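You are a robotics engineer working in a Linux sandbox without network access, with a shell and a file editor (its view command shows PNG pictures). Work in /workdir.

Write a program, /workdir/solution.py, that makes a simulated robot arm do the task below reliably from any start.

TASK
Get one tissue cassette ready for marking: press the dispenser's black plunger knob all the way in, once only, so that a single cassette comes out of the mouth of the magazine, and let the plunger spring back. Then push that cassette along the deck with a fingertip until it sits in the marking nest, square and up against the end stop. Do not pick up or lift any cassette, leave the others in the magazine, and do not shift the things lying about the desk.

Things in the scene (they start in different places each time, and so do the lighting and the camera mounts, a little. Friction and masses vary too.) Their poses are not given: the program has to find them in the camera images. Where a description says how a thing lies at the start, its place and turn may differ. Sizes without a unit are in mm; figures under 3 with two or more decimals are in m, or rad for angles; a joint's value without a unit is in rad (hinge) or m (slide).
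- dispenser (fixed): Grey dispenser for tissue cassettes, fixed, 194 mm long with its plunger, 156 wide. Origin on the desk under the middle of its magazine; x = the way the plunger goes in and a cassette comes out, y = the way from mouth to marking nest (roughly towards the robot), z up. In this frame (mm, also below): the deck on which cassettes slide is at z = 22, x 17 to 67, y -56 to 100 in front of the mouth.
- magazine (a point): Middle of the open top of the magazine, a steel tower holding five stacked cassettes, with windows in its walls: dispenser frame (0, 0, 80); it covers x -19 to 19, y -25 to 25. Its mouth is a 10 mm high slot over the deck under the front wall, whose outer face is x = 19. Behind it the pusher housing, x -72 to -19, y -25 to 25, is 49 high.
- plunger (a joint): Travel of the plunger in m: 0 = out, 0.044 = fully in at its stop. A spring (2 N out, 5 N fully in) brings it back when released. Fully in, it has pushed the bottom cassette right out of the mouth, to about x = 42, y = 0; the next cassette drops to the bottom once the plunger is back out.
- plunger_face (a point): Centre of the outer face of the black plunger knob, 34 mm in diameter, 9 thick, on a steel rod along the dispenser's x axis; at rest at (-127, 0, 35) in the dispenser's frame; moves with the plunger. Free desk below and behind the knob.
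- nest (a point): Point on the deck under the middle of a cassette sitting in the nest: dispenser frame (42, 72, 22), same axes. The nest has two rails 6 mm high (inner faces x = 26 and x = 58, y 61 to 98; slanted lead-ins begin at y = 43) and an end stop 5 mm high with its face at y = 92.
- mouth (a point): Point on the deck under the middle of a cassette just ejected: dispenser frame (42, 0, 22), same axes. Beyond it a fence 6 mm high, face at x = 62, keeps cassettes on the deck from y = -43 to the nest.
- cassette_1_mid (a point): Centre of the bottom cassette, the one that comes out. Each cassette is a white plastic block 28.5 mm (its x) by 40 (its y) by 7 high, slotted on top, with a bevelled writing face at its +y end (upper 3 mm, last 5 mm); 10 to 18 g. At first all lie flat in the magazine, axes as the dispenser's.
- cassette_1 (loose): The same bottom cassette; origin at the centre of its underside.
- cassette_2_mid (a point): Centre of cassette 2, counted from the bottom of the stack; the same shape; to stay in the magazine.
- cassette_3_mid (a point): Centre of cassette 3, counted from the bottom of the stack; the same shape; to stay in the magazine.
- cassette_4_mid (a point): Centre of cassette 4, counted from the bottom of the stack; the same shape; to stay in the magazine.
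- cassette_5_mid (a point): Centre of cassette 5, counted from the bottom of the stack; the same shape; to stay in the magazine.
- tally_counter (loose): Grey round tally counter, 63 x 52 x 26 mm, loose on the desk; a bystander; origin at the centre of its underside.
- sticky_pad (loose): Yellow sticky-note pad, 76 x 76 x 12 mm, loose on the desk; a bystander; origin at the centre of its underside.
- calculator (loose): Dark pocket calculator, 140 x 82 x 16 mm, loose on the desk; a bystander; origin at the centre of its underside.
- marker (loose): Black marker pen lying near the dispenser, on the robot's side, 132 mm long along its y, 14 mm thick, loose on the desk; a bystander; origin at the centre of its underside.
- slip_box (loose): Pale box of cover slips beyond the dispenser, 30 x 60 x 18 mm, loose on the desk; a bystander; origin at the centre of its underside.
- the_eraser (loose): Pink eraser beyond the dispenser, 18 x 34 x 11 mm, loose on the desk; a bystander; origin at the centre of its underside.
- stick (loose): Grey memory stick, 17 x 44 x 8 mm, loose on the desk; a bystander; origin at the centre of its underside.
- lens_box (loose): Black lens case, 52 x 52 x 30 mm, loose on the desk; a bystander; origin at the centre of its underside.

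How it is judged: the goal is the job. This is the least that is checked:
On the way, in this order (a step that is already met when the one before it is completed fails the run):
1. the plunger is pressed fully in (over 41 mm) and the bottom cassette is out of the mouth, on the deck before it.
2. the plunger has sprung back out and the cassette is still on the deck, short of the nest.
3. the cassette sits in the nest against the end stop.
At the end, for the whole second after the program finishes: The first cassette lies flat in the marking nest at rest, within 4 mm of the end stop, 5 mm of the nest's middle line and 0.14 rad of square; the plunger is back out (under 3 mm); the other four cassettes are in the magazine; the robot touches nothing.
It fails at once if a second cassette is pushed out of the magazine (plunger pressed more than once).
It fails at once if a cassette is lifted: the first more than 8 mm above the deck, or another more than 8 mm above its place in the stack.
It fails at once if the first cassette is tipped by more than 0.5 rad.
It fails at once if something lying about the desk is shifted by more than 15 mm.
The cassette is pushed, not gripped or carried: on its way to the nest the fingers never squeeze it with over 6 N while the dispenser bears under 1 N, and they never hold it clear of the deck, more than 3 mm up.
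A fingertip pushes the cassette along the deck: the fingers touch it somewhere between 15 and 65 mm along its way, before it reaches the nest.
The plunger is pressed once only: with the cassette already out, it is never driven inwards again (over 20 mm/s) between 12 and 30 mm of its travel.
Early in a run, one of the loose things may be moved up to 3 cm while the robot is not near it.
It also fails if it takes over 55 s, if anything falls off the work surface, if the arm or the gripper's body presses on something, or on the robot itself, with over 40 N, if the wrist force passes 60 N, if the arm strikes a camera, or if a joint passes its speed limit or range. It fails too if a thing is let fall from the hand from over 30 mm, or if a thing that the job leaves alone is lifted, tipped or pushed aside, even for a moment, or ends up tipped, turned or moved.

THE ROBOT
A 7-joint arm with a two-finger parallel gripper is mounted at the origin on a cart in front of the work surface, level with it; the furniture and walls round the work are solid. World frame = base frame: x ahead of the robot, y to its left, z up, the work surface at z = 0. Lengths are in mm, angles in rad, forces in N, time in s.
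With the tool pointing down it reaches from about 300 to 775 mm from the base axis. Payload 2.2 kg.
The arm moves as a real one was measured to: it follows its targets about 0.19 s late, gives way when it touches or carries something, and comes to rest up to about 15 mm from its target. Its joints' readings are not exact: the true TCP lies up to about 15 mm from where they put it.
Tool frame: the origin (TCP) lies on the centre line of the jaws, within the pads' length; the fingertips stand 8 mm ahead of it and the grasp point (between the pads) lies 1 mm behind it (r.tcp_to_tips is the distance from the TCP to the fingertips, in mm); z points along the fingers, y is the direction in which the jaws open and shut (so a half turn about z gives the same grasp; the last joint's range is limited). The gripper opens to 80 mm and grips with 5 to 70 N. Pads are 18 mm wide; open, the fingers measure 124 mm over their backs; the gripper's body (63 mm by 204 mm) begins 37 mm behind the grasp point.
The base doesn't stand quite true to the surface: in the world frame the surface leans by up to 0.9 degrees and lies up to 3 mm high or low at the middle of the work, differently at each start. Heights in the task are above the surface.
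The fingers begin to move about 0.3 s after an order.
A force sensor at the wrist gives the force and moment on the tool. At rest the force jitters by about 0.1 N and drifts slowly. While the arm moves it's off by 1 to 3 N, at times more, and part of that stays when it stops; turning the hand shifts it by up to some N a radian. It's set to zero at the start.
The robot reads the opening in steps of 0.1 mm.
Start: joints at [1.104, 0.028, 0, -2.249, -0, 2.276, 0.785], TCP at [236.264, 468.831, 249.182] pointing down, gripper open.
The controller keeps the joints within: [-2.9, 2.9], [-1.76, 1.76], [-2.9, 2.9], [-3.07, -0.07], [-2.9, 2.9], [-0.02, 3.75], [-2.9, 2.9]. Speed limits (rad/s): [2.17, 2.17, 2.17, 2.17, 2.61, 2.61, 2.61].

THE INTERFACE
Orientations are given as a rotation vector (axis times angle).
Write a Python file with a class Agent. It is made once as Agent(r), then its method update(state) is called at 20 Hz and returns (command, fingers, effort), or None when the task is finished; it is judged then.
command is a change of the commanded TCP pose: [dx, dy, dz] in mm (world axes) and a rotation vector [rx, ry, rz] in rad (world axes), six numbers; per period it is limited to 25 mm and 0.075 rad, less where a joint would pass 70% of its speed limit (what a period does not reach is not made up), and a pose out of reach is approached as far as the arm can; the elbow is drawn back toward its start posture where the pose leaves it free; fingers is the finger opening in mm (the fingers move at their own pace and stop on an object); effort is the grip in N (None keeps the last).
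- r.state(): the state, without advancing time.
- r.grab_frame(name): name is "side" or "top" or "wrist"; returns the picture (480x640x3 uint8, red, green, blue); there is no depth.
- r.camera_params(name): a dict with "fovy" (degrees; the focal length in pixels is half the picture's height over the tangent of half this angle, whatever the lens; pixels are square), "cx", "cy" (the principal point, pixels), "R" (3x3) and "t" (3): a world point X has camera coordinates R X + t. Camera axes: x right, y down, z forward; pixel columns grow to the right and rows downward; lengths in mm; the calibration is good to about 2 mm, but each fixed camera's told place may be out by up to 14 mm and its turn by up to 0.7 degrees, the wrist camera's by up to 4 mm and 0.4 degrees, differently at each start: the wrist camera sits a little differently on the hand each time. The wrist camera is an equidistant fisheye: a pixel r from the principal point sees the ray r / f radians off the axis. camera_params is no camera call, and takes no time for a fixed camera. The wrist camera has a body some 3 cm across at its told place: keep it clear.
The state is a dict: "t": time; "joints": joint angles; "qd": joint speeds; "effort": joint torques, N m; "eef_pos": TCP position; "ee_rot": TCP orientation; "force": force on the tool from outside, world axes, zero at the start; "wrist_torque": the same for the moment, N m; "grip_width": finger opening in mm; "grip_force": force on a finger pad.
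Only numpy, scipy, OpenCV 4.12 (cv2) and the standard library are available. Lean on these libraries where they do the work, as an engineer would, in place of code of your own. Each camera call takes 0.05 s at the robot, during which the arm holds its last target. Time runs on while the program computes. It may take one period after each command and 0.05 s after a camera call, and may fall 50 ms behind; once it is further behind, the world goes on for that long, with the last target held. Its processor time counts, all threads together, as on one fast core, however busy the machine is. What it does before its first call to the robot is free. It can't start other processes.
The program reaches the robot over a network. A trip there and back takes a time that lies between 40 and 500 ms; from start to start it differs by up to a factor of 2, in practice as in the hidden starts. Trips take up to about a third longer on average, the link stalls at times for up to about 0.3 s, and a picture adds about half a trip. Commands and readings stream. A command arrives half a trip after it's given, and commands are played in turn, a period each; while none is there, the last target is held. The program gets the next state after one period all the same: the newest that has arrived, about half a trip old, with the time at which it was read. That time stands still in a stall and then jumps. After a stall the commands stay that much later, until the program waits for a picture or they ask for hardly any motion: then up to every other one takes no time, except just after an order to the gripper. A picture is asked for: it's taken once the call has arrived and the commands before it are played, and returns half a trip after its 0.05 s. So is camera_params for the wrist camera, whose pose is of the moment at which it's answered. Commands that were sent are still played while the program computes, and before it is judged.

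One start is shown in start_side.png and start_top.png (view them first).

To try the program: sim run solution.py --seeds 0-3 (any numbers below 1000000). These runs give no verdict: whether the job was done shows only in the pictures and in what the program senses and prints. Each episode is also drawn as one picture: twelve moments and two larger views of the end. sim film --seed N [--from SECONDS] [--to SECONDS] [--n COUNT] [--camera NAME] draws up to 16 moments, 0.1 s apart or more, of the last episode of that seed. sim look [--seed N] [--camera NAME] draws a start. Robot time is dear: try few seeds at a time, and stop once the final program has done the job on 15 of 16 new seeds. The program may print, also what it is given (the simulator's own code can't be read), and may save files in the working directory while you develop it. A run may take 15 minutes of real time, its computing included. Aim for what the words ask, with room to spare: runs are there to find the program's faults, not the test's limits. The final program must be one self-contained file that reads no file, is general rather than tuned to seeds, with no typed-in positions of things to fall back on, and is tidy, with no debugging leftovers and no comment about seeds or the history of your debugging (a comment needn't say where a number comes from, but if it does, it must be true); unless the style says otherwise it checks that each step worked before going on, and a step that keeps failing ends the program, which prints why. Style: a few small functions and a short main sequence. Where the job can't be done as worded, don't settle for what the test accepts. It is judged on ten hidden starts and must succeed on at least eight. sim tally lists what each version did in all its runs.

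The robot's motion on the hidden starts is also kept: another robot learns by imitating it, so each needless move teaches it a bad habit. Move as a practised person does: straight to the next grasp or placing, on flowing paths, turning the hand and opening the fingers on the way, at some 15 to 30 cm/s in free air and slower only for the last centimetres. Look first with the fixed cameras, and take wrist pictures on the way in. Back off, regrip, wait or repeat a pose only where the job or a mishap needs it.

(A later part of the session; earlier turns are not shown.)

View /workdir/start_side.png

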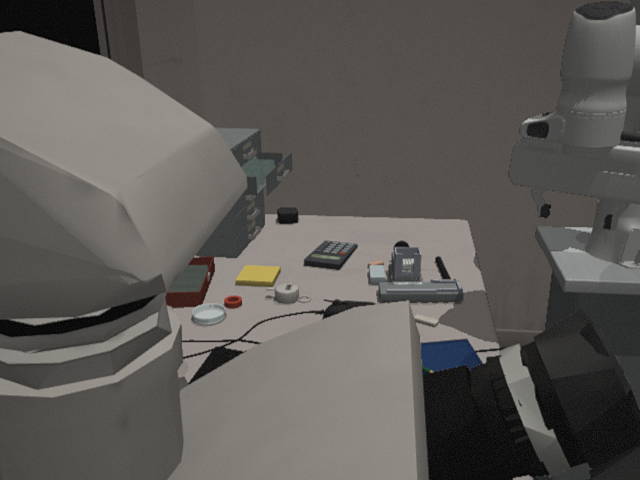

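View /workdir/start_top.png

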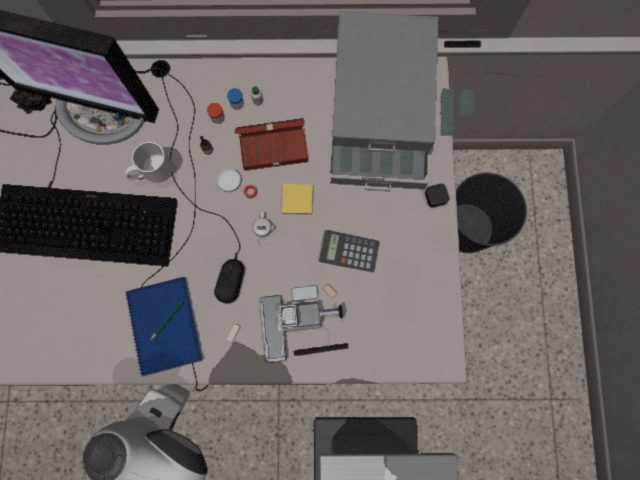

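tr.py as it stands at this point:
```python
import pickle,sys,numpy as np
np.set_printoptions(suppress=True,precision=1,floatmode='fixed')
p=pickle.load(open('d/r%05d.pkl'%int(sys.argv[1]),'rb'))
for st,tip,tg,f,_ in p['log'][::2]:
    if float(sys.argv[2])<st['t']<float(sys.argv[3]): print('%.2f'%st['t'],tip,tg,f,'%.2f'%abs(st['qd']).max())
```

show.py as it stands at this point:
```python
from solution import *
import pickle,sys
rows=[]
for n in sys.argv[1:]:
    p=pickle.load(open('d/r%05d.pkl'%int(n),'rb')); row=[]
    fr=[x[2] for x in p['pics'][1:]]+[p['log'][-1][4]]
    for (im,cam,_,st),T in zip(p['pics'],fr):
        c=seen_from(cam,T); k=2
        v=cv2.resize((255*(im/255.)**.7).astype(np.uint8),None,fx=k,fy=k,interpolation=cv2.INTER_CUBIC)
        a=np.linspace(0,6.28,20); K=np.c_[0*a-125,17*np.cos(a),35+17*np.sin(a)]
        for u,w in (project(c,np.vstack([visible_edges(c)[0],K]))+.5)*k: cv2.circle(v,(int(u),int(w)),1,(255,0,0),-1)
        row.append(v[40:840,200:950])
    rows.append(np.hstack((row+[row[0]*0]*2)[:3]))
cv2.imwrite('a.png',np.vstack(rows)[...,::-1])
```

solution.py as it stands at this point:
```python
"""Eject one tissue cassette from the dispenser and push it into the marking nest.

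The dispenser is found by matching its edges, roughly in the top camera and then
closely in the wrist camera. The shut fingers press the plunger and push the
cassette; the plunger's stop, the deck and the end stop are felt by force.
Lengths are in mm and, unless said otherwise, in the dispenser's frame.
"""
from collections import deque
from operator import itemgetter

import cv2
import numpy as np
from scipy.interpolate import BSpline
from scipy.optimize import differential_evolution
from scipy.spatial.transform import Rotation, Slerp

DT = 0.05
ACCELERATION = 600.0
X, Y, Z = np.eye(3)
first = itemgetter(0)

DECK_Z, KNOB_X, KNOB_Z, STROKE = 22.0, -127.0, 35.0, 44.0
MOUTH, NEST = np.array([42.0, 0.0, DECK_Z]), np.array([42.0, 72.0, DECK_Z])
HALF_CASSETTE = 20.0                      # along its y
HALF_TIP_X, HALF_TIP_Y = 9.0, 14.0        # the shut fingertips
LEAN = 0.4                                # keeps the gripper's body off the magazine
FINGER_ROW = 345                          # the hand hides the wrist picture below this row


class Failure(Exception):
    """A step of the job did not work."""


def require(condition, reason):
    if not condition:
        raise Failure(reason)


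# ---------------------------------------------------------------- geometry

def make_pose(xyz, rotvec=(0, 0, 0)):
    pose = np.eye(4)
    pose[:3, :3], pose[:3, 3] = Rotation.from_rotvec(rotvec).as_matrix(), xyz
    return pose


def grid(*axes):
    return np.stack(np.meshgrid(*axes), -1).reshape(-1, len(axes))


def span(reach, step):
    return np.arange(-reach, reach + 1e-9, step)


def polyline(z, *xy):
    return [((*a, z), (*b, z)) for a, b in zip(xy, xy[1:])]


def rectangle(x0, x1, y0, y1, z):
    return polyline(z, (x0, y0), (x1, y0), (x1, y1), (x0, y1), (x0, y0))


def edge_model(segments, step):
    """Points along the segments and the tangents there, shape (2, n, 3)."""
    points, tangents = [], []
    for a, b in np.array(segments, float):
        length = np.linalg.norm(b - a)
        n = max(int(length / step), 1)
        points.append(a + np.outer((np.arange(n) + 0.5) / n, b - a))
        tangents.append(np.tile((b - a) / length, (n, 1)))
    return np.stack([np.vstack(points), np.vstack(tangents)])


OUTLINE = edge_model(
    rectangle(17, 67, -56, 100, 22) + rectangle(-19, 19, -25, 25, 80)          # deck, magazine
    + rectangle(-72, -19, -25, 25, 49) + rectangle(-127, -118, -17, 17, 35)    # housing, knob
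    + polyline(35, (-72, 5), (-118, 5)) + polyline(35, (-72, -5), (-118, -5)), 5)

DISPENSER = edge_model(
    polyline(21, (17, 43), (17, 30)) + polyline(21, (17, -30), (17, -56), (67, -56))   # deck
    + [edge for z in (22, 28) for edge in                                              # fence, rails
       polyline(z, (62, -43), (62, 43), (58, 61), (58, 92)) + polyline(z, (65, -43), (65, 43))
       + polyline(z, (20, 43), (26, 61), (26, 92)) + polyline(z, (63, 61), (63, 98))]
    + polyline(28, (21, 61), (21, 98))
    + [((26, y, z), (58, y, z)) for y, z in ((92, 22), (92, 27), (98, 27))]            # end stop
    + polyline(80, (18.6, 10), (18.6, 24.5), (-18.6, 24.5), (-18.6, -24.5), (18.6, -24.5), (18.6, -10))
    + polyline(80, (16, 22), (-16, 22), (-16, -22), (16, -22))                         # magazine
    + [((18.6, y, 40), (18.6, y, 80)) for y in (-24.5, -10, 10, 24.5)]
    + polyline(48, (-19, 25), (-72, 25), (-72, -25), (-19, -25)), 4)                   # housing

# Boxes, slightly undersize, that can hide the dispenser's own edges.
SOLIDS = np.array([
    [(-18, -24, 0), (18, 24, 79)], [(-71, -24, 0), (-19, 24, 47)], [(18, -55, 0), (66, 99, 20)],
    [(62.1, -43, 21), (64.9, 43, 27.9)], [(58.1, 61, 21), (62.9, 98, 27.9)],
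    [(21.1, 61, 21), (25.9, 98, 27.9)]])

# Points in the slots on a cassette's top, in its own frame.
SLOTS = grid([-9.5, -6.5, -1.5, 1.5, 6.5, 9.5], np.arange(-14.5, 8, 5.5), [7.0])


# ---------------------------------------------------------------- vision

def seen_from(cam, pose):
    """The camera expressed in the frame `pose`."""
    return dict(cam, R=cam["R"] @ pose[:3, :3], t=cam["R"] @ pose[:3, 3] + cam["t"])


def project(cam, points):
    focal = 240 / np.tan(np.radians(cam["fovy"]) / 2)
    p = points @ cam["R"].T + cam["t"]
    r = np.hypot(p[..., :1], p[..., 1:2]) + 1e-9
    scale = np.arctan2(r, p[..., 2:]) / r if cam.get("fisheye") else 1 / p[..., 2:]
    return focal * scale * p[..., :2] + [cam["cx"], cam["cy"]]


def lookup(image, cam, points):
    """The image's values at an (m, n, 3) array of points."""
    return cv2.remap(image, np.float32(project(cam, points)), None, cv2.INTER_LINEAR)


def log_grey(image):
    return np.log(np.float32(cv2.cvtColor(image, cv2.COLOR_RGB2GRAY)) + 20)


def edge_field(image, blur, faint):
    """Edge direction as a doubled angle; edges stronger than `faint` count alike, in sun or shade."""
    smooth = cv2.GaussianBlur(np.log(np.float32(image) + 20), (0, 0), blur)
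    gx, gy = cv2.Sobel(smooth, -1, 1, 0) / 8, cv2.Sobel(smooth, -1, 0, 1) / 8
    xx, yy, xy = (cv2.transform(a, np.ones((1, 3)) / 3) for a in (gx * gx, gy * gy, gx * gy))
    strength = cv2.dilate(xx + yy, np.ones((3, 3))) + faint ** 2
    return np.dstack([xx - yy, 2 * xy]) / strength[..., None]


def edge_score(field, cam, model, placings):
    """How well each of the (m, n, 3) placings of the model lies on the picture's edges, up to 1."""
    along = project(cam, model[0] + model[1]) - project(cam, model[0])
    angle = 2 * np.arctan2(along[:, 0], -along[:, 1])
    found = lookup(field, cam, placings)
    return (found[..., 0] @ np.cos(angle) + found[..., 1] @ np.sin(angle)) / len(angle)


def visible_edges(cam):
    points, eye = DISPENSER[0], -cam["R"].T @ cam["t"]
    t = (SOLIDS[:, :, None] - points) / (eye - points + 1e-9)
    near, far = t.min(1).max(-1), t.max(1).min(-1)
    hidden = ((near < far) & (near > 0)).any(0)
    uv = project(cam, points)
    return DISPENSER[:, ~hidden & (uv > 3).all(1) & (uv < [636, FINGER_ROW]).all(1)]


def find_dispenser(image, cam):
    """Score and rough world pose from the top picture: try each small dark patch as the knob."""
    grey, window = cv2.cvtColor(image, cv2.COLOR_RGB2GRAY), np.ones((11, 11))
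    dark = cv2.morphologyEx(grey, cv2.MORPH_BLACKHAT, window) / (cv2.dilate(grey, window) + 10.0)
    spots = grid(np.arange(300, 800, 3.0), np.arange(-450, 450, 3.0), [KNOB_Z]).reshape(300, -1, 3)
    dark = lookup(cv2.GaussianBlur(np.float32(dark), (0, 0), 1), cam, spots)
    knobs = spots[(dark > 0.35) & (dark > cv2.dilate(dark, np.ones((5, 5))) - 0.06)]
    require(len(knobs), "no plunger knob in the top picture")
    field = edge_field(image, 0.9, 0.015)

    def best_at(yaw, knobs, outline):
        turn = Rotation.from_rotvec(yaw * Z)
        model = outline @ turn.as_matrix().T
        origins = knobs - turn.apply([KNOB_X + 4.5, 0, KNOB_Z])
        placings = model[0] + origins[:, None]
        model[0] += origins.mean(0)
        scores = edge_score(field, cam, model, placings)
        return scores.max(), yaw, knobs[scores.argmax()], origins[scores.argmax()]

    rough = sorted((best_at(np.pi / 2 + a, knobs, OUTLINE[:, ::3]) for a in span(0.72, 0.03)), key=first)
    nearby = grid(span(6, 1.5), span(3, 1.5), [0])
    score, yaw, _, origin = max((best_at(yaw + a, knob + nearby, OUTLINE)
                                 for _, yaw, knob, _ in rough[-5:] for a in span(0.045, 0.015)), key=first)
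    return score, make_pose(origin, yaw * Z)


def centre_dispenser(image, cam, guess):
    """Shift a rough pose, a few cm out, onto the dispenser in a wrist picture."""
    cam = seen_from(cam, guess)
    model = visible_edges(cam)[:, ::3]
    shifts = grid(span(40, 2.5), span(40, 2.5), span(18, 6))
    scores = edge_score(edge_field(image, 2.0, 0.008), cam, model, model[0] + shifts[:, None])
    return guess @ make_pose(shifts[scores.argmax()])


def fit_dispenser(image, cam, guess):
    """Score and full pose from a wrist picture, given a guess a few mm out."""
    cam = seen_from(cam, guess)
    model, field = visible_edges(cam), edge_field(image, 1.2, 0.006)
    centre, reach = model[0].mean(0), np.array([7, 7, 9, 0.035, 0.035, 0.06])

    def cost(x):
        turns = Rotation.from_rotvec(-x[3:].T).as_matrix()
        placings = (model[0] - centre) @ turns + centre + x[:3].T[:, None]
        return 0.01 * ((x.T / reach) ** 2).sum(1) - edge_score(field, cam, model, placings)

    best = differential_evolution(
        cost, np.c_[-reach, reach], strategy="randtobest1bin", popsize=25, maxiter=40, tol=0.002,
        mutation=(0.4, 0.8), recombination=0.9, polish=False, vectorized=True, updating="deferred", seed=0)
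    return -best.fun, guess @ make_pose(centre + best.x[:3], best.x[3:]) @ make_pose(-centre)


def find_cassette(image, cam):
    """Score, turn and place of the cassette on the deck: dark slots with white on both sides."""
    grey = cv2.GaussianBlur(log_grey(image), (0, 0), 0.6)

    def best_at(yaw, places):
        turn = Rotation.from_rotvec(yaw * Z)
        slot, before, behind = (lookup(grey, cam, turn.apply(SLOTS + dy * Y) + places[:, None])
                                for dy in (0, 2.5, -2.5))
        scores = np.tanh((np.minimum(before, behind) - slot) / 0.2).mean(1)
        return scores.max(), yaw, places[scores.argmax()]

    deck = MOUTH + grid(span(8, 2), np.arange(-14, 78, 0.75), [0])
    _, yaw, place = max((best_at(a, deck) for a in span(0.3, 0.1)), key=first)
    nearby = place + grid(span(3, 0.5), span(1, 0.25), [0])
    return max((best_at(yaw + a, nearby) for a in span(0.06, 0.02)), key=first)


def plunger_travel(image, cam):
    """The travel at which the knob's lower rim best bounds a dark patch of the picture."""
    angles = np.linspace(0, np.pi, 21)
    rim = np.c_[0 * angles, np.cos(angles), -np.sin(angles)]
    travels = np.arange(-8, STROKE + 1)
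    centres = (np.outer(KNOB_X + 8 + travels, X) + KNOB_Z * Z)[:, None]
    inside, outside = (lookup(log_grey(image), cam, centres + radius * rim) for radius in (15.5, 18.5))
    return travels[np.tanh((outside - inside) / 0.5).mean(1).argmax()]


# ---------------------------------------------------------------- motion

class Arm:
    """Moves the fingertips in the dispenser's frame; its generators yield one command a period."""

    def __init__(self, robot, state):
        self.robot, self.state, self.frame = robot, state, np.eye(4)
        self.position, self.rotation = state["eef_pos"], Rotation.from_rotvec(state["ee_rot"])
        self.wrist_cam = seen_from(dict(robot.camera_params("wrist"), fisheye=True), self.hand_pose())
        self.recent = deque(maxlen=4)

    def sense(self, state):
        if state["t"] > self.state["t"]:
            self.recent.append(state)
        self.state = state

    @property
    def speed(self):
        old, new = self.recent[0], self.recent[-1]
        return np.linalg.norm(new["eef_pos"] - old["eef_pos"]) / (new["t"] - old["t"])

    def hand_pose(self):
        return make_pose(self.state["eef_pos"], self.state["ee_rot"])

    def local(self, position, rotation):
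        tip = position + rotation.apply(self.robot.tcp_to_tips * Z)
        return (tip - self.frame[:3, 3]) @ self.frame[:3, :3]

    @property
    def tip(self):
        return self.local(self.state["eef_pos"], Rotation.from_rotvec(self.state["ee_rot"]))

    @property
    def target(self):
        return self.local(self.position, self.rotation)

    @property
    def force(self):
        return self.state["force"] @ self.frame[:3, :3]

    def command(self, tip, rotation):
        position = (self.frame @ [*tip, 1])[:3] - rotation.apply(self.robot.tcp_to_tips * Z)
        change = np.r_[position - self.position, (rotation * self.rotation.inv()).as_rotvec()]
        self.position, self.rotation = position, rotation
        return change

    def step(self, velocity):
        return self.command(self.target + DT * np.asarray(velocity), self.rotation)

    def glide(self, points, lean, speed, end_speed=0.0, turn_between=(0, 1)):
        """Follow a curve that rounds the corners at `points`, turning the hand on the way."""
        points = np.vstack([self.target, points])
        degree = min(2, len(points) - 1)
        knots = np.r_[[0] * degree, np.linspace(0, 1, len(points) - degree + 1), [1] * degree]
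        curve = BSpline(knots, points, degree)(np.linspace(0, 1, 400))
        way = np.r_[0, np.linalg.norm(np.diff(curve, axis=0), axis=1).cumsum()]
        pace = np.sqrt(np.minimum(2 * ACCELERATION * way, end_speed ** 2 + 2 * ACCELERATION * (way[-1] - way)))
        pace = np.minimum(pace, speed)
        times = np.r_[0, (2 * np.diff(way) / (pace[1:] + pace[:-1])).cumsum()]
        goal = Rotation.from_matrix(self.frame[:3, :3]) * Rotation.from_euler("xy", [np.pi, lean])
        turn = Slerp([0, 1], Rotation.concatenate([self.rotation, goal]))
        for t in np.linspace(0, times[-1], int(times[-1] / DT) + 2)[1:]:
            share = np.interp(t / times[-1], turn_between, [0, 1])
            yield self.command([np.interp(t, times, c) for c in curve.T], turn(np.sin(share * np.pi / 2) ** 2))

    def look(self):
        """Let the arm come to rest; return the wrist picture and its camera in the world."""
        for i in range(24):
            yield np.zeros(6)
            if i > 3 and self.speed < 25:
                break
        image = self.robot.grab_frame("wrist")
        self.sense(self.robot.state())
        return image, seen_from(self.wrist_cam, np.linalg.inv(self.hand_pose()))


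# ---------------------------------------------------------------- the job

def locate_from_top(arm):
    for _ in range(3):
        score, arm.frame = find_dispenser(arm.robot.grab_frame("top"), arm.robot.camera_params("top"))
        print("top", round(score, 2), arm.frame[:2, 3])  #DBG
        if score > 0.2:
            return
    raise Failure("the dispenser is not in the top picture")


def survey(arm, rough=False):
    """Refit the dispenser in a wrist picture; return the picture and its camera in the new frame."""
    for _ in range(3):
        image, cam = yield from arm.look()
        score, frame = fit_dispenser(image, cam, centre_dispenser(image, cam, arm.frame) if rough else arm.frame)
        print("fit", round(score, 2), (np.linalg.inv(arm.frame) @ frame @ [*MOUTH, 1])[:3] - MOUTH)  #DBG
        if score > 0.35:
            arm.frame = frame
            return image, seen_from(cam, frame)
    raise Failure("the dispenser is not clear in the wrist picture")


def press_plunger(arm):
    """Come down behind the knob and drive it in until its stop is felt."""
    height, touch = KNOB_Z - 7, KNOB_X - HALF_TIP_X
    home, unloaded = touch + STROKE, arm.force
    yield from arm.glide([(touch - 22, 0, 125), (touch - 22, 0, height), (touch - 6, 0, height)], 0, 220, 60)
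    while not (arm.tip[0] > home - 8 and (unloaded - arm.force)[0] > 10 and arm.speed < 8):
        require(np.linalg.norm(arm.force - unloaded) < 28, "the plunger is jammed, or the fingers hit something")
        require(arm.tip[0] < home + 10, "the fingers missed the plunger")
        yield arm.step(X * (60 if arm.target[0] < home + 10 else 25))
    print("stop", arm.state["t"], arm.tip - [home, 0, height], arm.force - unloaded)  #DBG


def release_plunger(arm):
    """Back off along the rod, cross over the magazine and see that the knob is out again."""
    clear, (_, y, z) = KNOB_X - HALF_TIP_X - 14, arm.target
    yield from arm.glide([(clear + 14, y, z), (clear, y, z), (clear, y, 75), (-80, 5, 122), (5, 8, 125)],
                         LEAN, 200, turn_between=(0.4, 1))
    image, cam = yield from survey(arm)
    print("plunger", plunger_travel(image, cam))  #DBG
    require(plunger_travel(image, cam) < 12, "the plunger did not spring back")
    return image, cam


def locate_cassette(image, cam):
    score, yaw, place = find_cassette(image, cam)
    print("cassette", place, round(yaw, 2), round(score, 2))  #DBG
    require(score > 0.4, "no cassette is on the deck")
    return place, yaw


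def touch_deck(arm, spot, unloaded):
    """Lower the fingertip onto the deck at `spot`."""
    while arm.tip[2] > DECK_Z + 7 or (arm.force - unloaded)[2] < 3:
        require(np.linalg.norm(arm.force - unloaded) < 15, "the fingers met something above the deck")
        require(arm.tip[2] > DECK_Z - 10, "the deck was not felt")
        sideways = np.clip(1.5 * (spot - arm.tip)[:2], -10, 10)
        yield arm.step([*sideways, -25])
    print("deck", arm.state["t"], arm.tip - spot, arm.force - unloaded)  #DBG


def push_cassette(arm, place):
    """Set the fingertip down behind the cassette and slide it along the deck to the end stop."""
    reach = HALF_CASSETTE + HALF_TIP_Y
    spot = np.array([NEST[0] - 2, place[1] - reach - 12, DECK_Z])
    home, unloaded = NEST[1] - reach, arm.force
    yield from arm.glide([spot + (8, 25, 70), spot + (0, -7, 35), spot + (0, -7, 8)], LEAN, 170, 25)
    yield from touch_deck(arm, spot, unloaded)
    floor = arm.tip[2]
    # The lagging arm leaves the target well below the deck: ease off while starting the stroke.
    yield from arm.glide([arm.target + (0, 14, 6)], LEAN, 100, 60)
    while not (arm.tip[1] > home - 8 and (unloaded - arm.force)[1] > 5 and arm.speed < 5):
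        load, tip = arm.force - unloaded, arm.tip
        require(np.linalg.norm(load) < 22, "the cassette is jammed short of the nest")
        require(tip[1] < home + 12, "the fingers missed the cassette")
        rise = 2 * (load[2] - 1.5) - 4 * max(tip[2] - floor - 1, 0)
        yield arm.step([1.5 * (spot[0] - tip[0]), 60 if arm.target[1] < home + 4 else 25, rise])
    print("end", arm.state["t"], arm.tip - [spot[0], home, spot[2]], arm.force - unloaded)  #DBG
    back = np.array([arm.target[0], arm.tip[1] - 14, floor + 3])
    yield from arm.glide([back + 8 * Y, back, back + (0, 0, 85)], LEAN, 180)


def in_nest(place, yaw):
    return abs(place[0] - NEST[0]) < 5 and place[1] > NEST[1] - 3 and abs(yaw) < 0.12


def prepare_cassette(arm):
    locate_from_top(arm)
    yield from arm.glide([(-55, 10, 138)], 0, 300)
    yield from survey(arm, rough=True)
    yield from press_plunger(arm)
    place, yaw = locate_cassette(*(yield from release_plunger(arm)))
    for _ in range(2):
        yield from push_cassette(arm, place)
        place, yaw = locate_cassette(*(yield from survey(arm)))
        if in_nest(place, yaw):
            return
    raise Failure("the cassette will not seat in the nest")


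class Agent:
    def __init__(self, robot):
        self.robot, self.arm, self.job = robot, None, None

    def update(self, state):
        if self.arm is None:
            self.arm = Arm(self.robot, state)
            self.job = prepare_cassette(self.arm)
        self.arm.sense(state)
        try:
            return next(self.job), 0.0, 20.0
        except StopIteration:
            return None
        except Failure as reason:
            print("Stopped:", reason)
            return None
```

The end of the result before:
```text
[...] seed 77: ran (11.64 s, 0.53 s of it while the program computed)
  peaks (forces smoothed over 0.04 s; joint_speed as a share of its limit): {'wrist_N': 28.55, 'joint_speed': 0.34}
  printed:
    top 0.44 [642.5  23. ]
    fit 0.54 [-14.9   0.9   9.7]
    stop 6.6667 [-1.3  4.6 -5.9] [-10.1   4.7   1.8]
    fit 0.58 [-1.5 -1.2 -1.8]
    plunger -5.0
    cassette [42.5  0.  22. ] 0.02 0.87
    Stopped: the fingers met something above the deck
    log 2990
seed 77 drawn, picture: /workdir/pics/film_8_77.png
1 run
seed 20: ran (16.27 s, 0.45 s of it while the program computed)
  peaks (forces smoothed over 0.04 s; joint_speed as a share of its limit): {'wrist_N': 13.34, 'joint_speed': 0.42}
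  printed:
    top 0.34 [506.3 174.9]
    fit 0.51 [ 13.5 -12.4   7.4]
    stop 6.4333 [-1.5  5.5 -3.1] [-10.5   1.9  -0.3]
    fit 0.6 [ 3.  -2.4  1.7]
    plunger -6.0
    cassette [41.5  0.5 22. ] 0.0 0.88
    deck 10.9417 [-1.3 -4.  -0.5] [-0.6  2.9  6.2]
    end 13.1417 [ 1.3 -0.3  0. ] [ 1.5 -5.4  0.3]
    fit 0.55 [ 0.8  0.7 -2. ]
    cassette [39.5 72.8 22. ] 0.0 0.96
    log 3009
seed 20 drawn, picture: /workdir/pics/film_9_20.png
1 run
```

```bash
cd /workdir; python3 tr.py 2990 8 20; echo; python3 tr.py 3009 7 15; python3 show.py 2990 3009; sim film --seed 77 --from 9.6 --to 11.6 --n 6 --camera side
```

View /workdir/pics/film_8_77.png

View /workdir/a.png

```text
8.06 [-91.0  -7.2 105.0] [-31.0   6.7 122.6] [-0.3  1.0  0.1] 0.87
8.16 [-68.7  -4.5 110.7] [-13.4   7.3 124.1] [ 0.2  0.2 -0.6] 0.89
8.26 [-47.1  -1.3 113.7] [ -1.6   7.8 124.7] [0.9 0.2 1.0] 0.84
8.37 [-25.0   3.4 114.9] [  3.9   8.0 125.0] [ 1.0 -0.3 -0.7] 0.72
8.47 [ -6.9   7.7 116.4] [  5.0   8.0 125.0] [ 0.6  0.0 -0.1] 0.55
8.57 [  6.6  10.6 118.9] [  5.0   8.0 125.0] [ 1.6 -0.4 -0.9] 0.34
8.66 [ 13.4  11.7 120.9] [  5.0   8.0 125.0] [ 2.0 -0.1 -0.7] 0.15
8.77 [ 14.6  11.7 122.2] [  5.0   8.0 125.0] [ 1.5  0.1 -0.5] 0.03
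9.20 [  8.8  10.7 124.6] [  7.2   6.7 124.9] [ 1.0  0.3 -0.2] 0.00
9.31 [  8.8  10.7 124.6] [ 12.8   2.7 120.2] [ 1.0  0.3 -0.5] 0.00
9.40 [  8.8  10.7 124.5] [ 21.7  -4.1 112.2] [ 0.9  0.2 -0.6] 0.01
9.51 [  9.2   9.8 123.9] [ 31.4 -12.6 102.2] [ 0.3 -0.1 -0.4] 0.07
9.60 [ 11.4   7.3 121.9] [ 39.5 -21.8  91.5] [0.0 0.8 0.5] 0.18
9.71 [ 17.7   1.9 116.7] [ 44.2 -32.1  79.9] [0.2 0.8 0.4] 0.33
9.81 [ 26.3  -5.0 108.6] [ 42.6 -42.5  67.5] [ 0.7  0.7 -0.4] 0.44
9.91 [33.4 -5.4 97.4] [ 40.9 -49.6  52.9] [-1.7 15.5  3.7] 0.36
10.01 [38.8 -5.8 85.0] [ 40.1 -52.4  39.8] [-0.5 23.6  3.4] 0.36
10.11 [42.2 -6.6 72.1] [ 40.0 -53.0  31.9] [ 1.5 30.3  6.4] 0.35
10.21 [ 44.9 -16.0  60.3] [ 39.6 -53.5  28.7] [ 1.9  0.8 -0.4] 0.71

7.08 [-100.1    4.8   24.6] [-150.0   -0.0   50.3] [-3.0  5.2  1.2] 0.22
7.18 [-114.6    3.6   24.3] [-144.9    0.4   69.4] [-2.5  3.3  0.9] 0.35
7.28 [-133.8    2.2   24.3] [-132.4    1.3   84.9] [-1.3  3.4  0.1] 0.39
7.38 [-149.0   -0.4   27.4] [-116.8    2.4   97.3] [-2.2  2.2 -1.3] 0.26
7.47 [-155.4   -4.5   38.6] [-99.4   3.5 106.9] [-3.1  1.7  0.0] 0.33
7.58 [-149.5   -7.8   57.6] [-80.6   4.5 113.6] [-3.2  1.5 -0.7] 0.43
7.68 [-134.8   -9.1   76.6] [-61.1   5.4 118.2] [-3.0  0.9  0.2] 0.80
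7.78 [-114.4   -7.3   92.6] [-41.4   6.2 121.4] [-0.3  1.8  1.3] 1.02
7.88 [-94.3  -2.8 102.7] [-21.9   7.0 123.4] [0.0 2.1 0.4] 1.09
7.97 [-74.6   2.6 109.2] [ -7.0   7.6 124.5] [0.4 2.6 0.4] 1.06
8.07 [-54.1   7.5 113.9] [  2.0   7.9 124.9] [-0.1  1.7  0.1] 0.94
8.17 [-34.8  11.6 119.0] [  5.0   8.0 125.0] [ 0.2  1.6 -0.3] 0.77
8.28 [-14.2  14.3 124.2] [  5.0   8.0 125.0] [0.1 2.0 0.2] 0.55
8.36 [ -3.2  15.1 125.9] [  5.0   8.0 125.0] [ 0.9  2.3 -0.3] 0.40
8.48 [  8.6  15.0 125.8] [  5.0   8.0 125.0] [ 0.1  1.9 -0.9] 0.17
8.58 [ 11.6  14.0 124.3] [  5.0   8.0 125.0] [-0.0  2.5 -1.4] 0.08
8.68 [  4.2  11.7 121.3] [  2.6   8.4 123.2] [-0.3  2.1 -1.2] 0.04
9.14 [  4.2  11.6 121.4] [  6.6   5.8 120.4] [-0.5  2.0 -1.1] 0.00
9.25 [  4.2  11.6 121.4] [ 14.4   0.5 114.6] [-0.4  2.0 -1.2] 0.00
9.34 [  4.3  11.5 121.4] [ 25.0  -7.5 106.0] [-0.5  2.0 -1.2] 0.01
9.45 [  5.0  10.6 121.2] [ 34.8 -16.4  96.4] [-0.6  2.3 -0.9] 0.07
9.55 [  8.1   7.8 119.7] [ 42.2 -26.2  85.7] [-1.4  1.8 -0.6] 0.18
9.62 [ 12.6   4.1 117.0] [ 43.9 -37.1  73.9] [-1.0  2.3 -0.8] 0.29
9.75 [ 23.3  -4.8 109.0] [ 41.6 -46.0  60.5] [-0.5  2.3 -0.5] 0.42
9.84 [ 31.5 -12.7 100.4] [ 40.4 -51.0  45.8] [-0.0  2.7 -0.5] 0.48
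9.95 [ 38.6 -23.0  88.2] [ 40.0 -52.3  35.2] [ 0.1  1.6 -1.4] 0.50
10.05 [ 41.0 -31.9  75.5] [ 40.0 -52.5  30.0] [ 0.6  1.3 -1.0] 0.48
10.15 [ 40.2 -38.6  61.6] [ 39.9 -53.5  27.5] [ 0.1  2.4 -1.8] 0.44
10.23 [ 38.8 -42.4  49.9] [ 40.1 -54.1  25.0] [-0.9  1.6 -1.7] 0.37
10.35 [ 37.4 -45.2  36.2] [ 40.4 -54.2  22.5] [-1.3  1.9 -1.6] 0.24
10.45 [ 37.2 -46.4  29.4] [ 40.8 -54.1  20.0] [-0.5  2.3 -1.5] 0.13
10.55 [ 37.6 -47.6  26.6] [ 41.2 -53.8  17.5] [-0.5  2.0 -1.6] 0.06
10.65 [ 38.1 -48.7  25.6] [ 41.5 -53.4  15.0] [-0.3  2.0 -1.2] 0.04
10.75 [ 38.4 -49.2  24.5] [ 41.8 -52.8  12.5] [-0.3  2.0 -0.9] 0.04
10.84 [ 38.6 -49.4  22.9] [ 42.0 -52.3  10.0] [-0.2  2.3 -0.9] 0.05
10.94 [ 38.7 -49.5  21.5] [ 42.1 -51.3   9.0] [-0.9  5.0  5.1] 0.02
11.03 [ 38.8 -49.6  21.6] [ 42.1 -45.8  11.4] [-1.2  4.9  4.6] 0.02
11.15 [ 38.8 -49.5  21.5] [ 42.1 -38.0  14.8] [-1.6  4.6  5.5] 0.02
11.24 [ 38.8 -49.4  21.5] [ 42.3 -32.0  15.8] [-1.7  4.3  5.5] 0.03
11.35 [ 38.9 -49.2  21.5] [ 42.4 -26.0  16.8] [-1.8  2.2  5.0] 0.04
11.43 [ 38.9 -49.1  21.4] [ 42.6 -20.0  17.9] [-2.3  0.7  5.9] 0.07
11.53 [ 39.1 -48.7  21.5] [ 42.7 -14.0  18.7] [-3.1 -2.7  4.1] 0.13
11.62 [ 39.4 -47.5  21.5] [42.8 -8.0 19.4] [-1.7 -3.1  4.0] 0.13
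11.73 [ 40.7 -43.0  21.5] [42.8 -2.0 20.0] [-1.7 -2.4  3.4] 0.19
11.83 [ 42.2 -36.7  21.6] [42.5  4.0 20.6] [-0.6 -2.0  2.8] 0.22
11.94 [ 43.7 -29.2  21.6] [42.0 10.0 21.0] [-0.5 -1.5  2.3] 0.23
12.05 [ 44.8 -21.6  21.6] [41.3 16.0 21.5] [-0.9 -1.2  2.8] 0.23
12.14 [ 45.3 -15.4  21.6] [40.5 22.0 21.8] [-0.2 -1.7  1.8] 0.22
12.25 [45.5 -8.2 21.6] [39.7 28.0 22.2] [-0.1 -1.6  2.3] 0.22
12.35 [45.3 -1.7 21.6] [38.9 34.0 22.5] [-0.8 -1.2  2.0] 0.22
12.44 [45.0  4.2 21.6] [38.1 40.0 22.8] [ 0.2 -0.4  1.7] 0.22
12.55 [44.4 11.2 21.6] [37.4 44.3 23.0] [ 0.0 -0.6  1.5] 0.22
12.62 [43.9 16.1 21.6] [36.8 46.8 23.2] [ 0.0 -0.9  1.4] 0.22
12.75 [43.1 24.2 21.7] [36.3 49.3 23.3] [-0.3 -0.5  0.8] 0.22
12.85 [42.5 30.4 21.7] [35.9 51.8 23.4] [0.0 0.3 0.4] 0.19
12.95 [41.8 35.5 21.7] [35.6 54.3 23.6] [0.3 0.1 1.2] 0.14
13.05 [41.3 37.7 22.0] [35.4 56.8 23.5] [ 1.2 -3.0 -0.9] 0.10
13.14 [41.3 37.7 22.0] [35.3 57.3 23.4] [ 1.1 -3.4 -0.9] 0.08
13.25 [41.3 37.8 22.0] [35.3 51.4 23.7] [ 1.2 -4.7 -0.6] 0.05
13.34 [41.4 37.8 22.2] [35.3 39.5 24.2] [ 1.3 -5.6 -1.0] 0.05
13.43 [41.4 37.9 22.5] [35.3 26.0 29.3] [ 0.8 -6.1 -0.9] 0.03
13.53 [41.3 37.8 22.8] [35.3 24.6 47.2] [ 1.5 -4.0 -0.9] 0.00
13.65 [41.2 37.5 22.9] [35.3 24.1 65.0] [ 0.8  1.5 -1.3] 0.01
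13.75 [39.9 35.8 23.9] [35.3 23.8 82.9] [-0.4  2.7 -1.5] 0.09
13.84 [38.4 31.0 27.9] [35.3 23.7 97.7] [-0.0  1.9 -3.1] 0.22
13.95 [37.7 25.1 39.0] [ 35.3  23.7 106.6] [ 0.0  2.0 -2.8] 0.31
14.03 [37.9 21.8 52.1] [ 35.3  23.7 109.5] [-0.2  1.6 -3.4] 0.35
14.15 [37.9 18.4 74.0] [ 35.3  23.7 109.5] [-0.1  2.2 -1.9] 0.38
14.22 [37.9 16.7 87.5] [ 35.3  23.7 109.5] [-0.5  2.9 -0.6] 0.33
14.32 [ 37.8  15.1 101.0] [ 35.3  23.7 109.5] [ 0.1  1.7 -0.5] 0.21
14.45 [ 37.6  15.0 107.8] [ 35.3  23.7 109.5] [-0.0  1.9 -0.4] 0.05
14.55 [ 35.9  17.2 107.9] [ 35.5  22.9 111.6] [-0.2  2.1 -1.3] 0.04
picture: /workdir/pics/part_0_77.png
```

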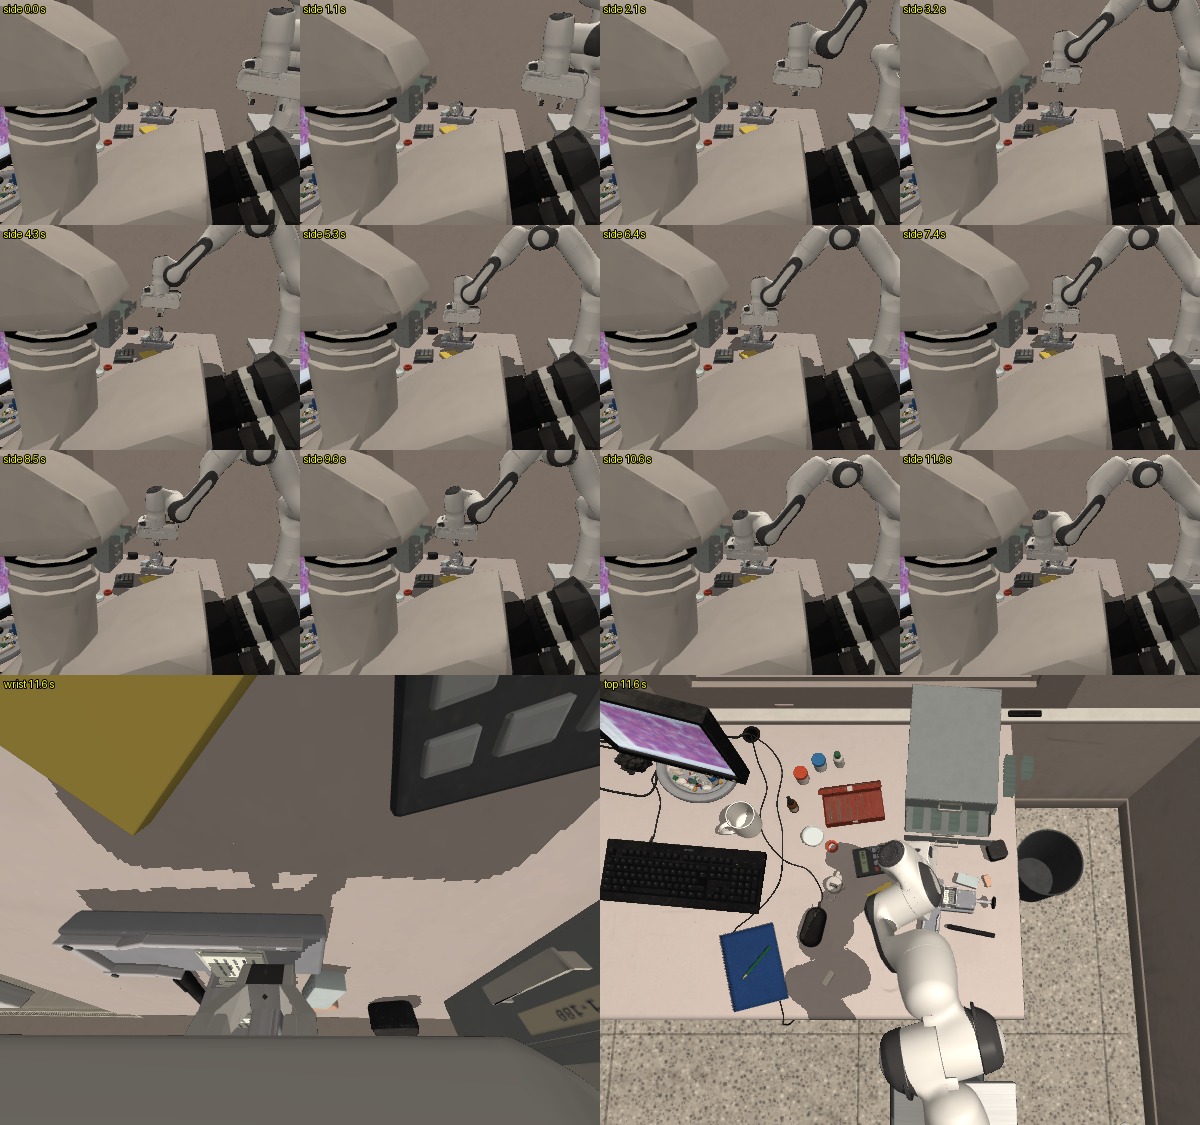

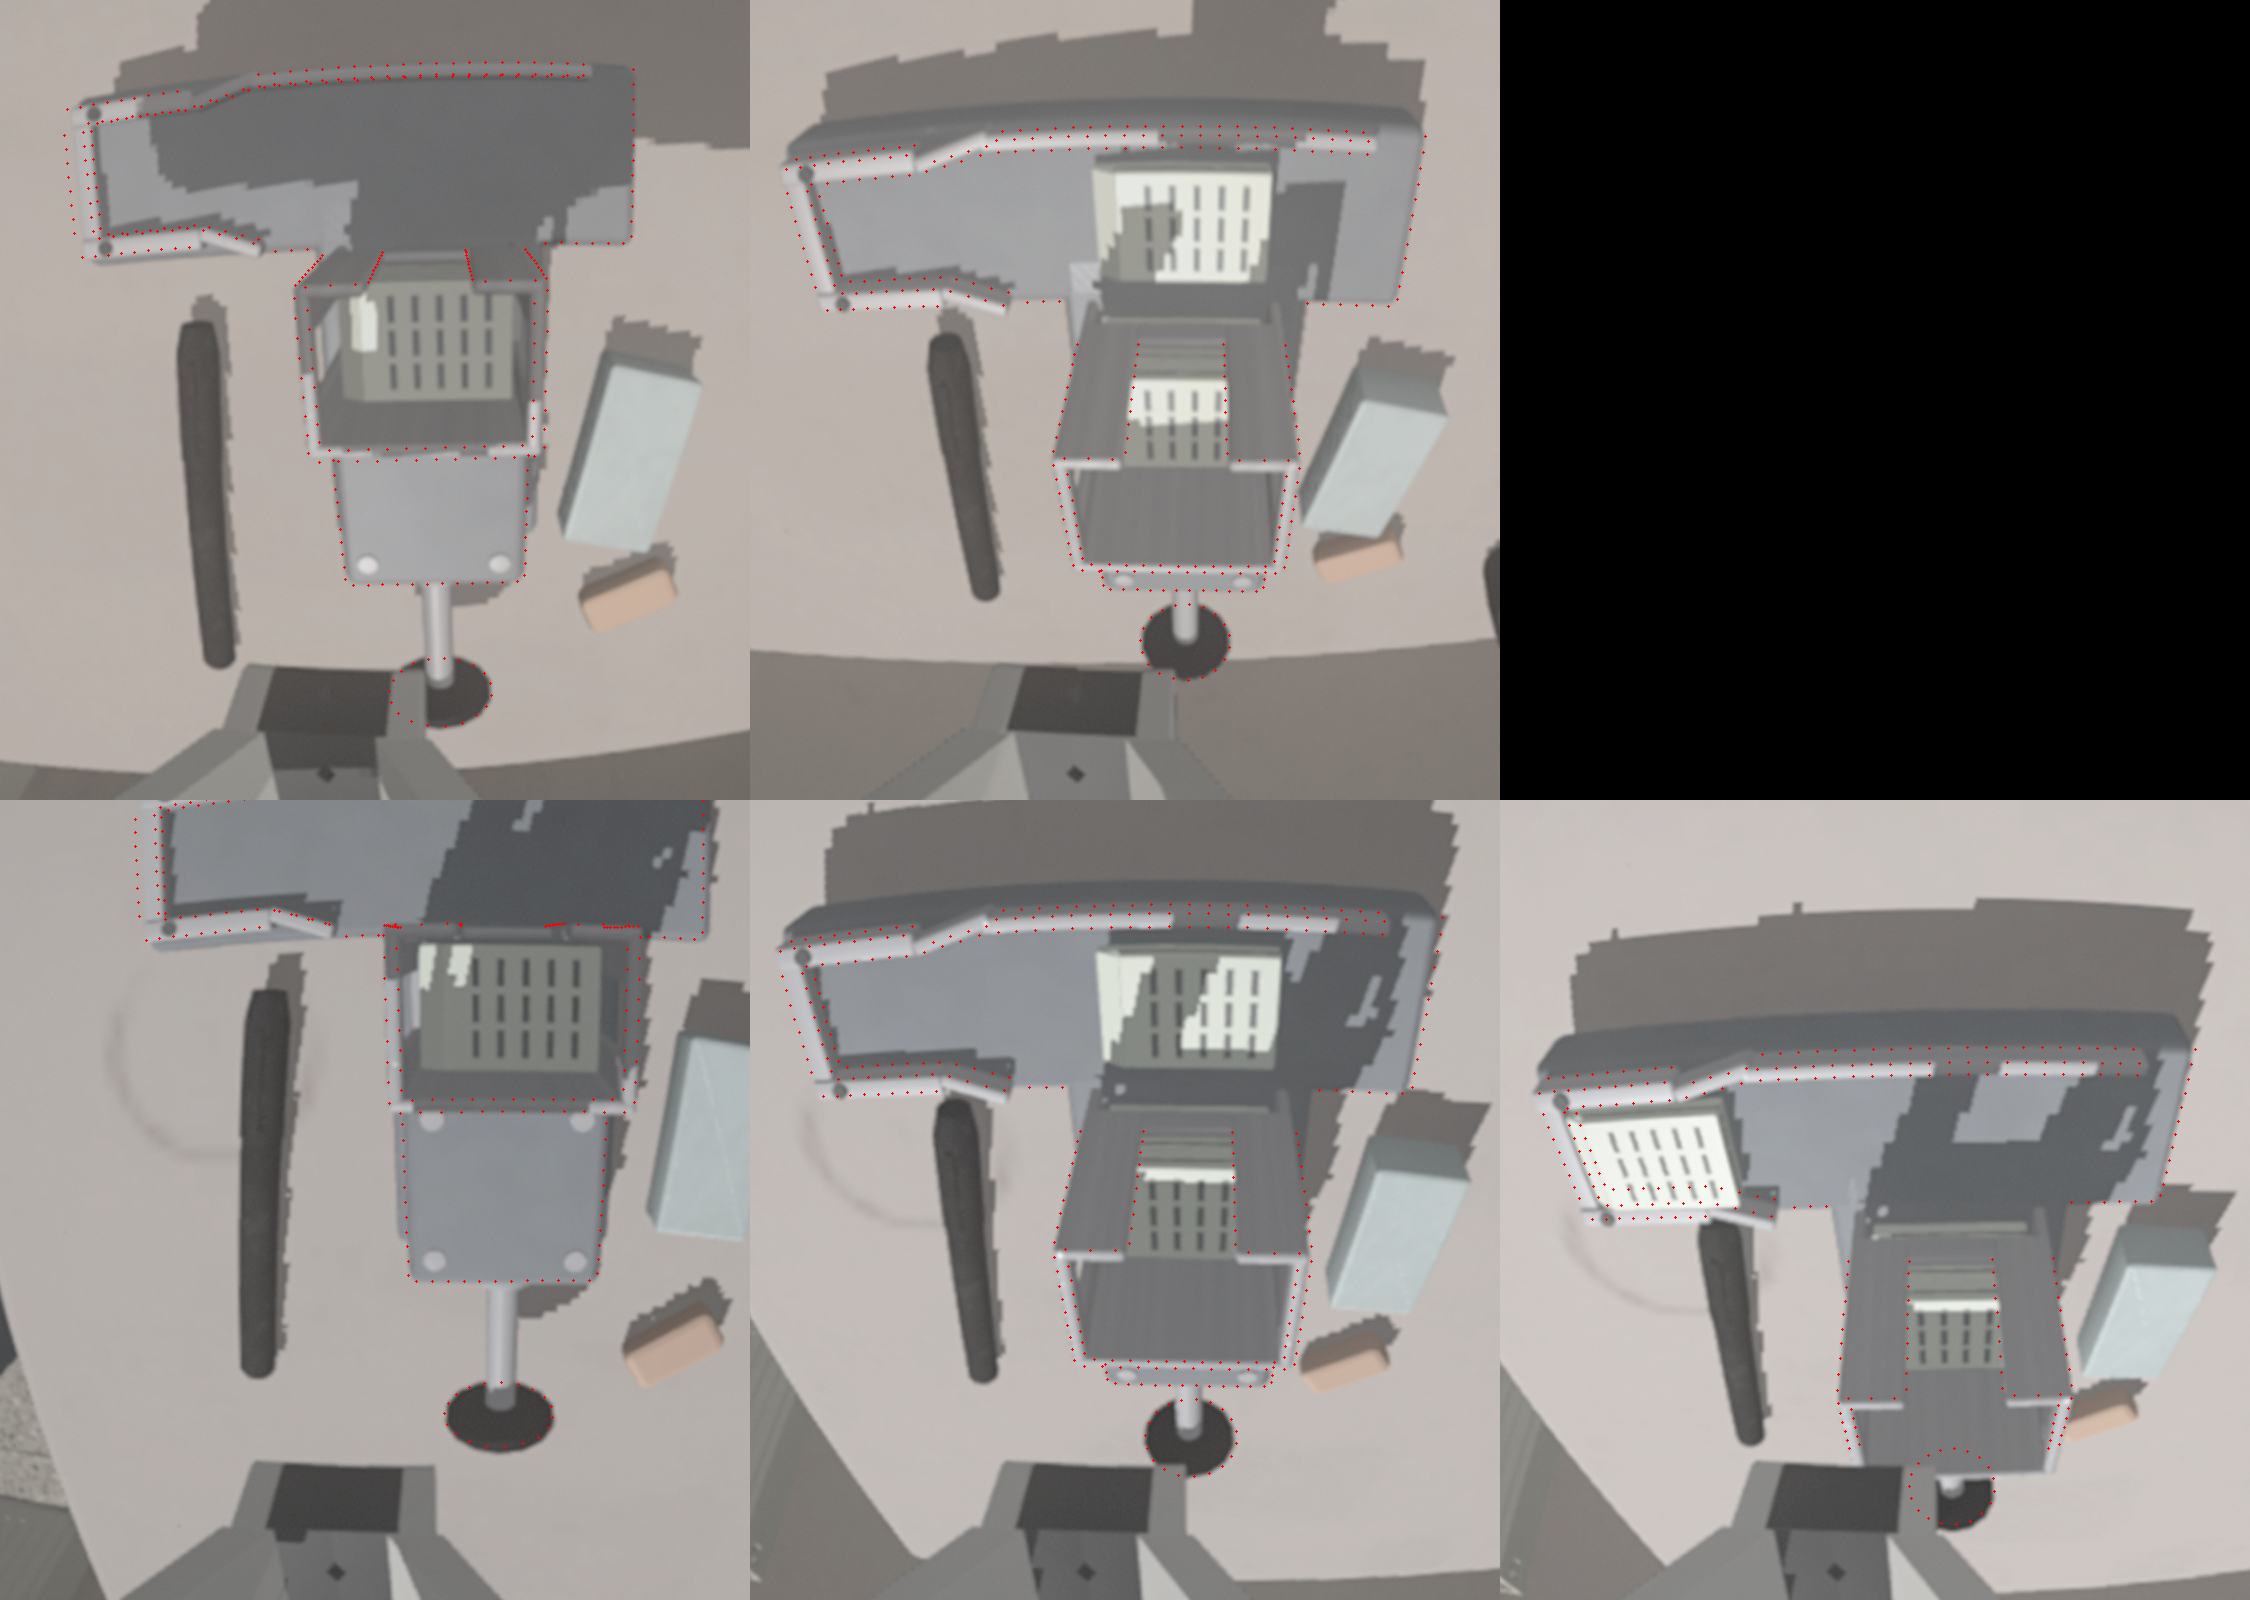

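```bash
cd /workdir; python3 - <<'E'
s=open('solution.py').read()
def rep(a,b):
    global s
    assert s.count(a)==1,a
    s=s.replace(a,b)
def between(a,b,new):
    global s
    i=s.index(a); j=s.index(b,i); s=s[:i]+new+s[j:]
rep("FINGER_ROW = 345 ","HIGH_REACH = 620.0                        # world x; further out, only a low hand clears the furniture\nFINGER_ROW = 345 ")
between("def plunger_travel","# ---------------------------------------------------------------- motion",'''def knob_out_score(image, cam):
    """How clearly the black knob's lower rim shows at its place of rest, up to 1."""
    angles = np.linspace(0, np.pi, 21)
    rim = np.c_[0 * angles, np.cos(angles), -np.sin(angles)]
    centres = grid(KNOB_X + 3 + span(4, 1), span(2, 1), [KNOB_Z])[:, None]
    inside, outside = (lookup(log_grey(image), cam, centres + radius * rim) for radius in (15.5, 18.5))
    return np.tanh((outside - inside) / 0.3).mean(1).max()


''')
rep('''    def command(self, tip''','''    def inboard(self, x, y, z):
        """The point, drawn towards the robot as far as a raised hand needs to clear the furniture."""
        beyond = (self.frame @ [x, y, z, 1])[0] - HIGH_REACH
        return x, y - max(beyond, 0) / self.frame[0, 1], z

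    def command(self, tip''')
rep('''            share = np.interp''','''            require(np.linalg.norm(self.force) < 25, "the hand ran into something")
            share = np.interp''')
rep('''        image = self.robot.grab_frame("wrist")
        self.sense(self.robot.state())
        return image, seen_from(self.wrist_cam, np.linalg.inv(self.hand_pose()))
''','''        before = self.hand_pose()
        image = self.robot.grab_frame("wrist")
        self.sense(self.robot.state())
        print("creep", (self.hand_pose() - before)[:3, 3], self.recent[-1]["t"] - self.recent[-2]["t"])  #DBG
        return image, seen_from(self.wrist_cam, np.linalg.inv((before + self.hand_pose()) / 2))
''')
rep('''    yield from arm.glide([(touch - 22, 0, 125), (touch - 22, 0, height), (touch - 6, 0, height)], 0, 220, 60)
''','''    behind = touch - 20
    yield from arm.glide([arm.inboard(behind, 0, 125), arm.inboard(behind, 0, 45), (behind, 0, height),
                          (touch - 6, 0, height)], 0, 220, 60)
''')
between("    yield from arm.glide([(clear + 14","    return image, cam\n\n\ndef locate_c",'''    yield from arm.glide([(clear + 14, y, z), (clear, y, z), arm.inboard(clear, y, 45), arm.inboard(clear, y, 80),
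                          arm.inboard(-80, 5, 122), arm.inboard(5, 8, 125)], LEAN, 200, turn_between=(0.4, 1))
    image, cam = yield from survey(arm)
    print("knob", [round(float(knob_out_score(image, seen_from(cam, make_pose(d * X)))), 2) for d in (-20, -12, 0, 12)])  #DBG
    require(knob_out_score(image, cam) > 0.4, "the plunger did not spring back")
''')
rep('''    yield from arm.glide([spot + (8, 25, 70), spot + (0, -7, 35), spot + (0, -7, 8)], LEAN, 170, 25)
''','''    x, y = spot[0], spot[1] - 5           # the arm stops a little short when it reaches out
    yield from arm.glide([arm.inboard(x + 4, y, 85), arm.inboard(x, y, 44), (x, y, 44), (x, y, 32)], LEAN, 170, 25)
''')
rep("arm.target + (0, 14, 6)","arm.target + (-3, 16, 7)")
rep('''    back = np.array([arm.target[0], arm.tip[1] - 14, floor + 3])
    yield from arm.glide([back + 8 * Y, back, back + (0, 0, 85)], LEAN, 180)
''','''    x, y = arm.target[0], arm.tip[1] - 14
    yield from arm.glide([(x, y + 8, floor + 3), (x, y, floor + 3), (x, y, 50), arm.inboard(x, y, 55),
                          arm.inboard(x, y, 110)], LEAN, 180)
''')
rep("arm.glide([(-55, 10, 138)], 0, 300)","arm.glide([arm.inboard(-48, 10, 138)], 0, 300)")
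open('solution.py','w').write(s)
E
cat solution.py wrap.txt > dev.py; sim run dev.py --seeds 77;  sim run dev.py --seeds 110
```

```text
seed 77: ran (12.12 s, 0.61 s of it while the program computed)
  peaks (forces smoothed over 0.04 s; joint_speed as a share of its limit): {'wrist_N': 24.3, 'joint_speed': 0.36}
  printed:
    top 0.44 [642.5  23. ]
    creep [ 0.9  3.1 -0.1] 0.17500000000000027
    fit 0.58 [-15.8   0.3   7.8]
    stop 6.725 [-0.4  4.4 -5.8] [-10.1   4.5   1.8]
    creep [ 0.4 -4.5  0.6] 0.18329999999999913
    fit 0.58 [3.2 0.2 0.4]
    knob [0.31, 0.28, 0.82, 0.21]
    cassette [41.5 -0.2 22. ] 0.02 0.89
    Stopped: the fingers met something above the deck
    log 3092
seed 77 drawn, picture: /workdir/pics/film_10_77.png
1 run
seed 110: ran (6.77 s, 0.22 s of it while the program computed)
  peaks (forces smoothed over 0.04 s; joint_speed as a share of its limit): {'wrist_N': 40.3, 'joint_speed': 0.4}
  printed:
    top 0.36 [667.5  86.5]
    creep [ 0.6  3.6 -0.3] 0.3583000000000003
    fit 0.62 [ -3.8 -30.2  14.2]
    Stopped: the plunger is jammed, or the fingers hit something
    log 3111
seed 110 drawn, picture: /workdir/pics/film_11_110.png
1 run
```

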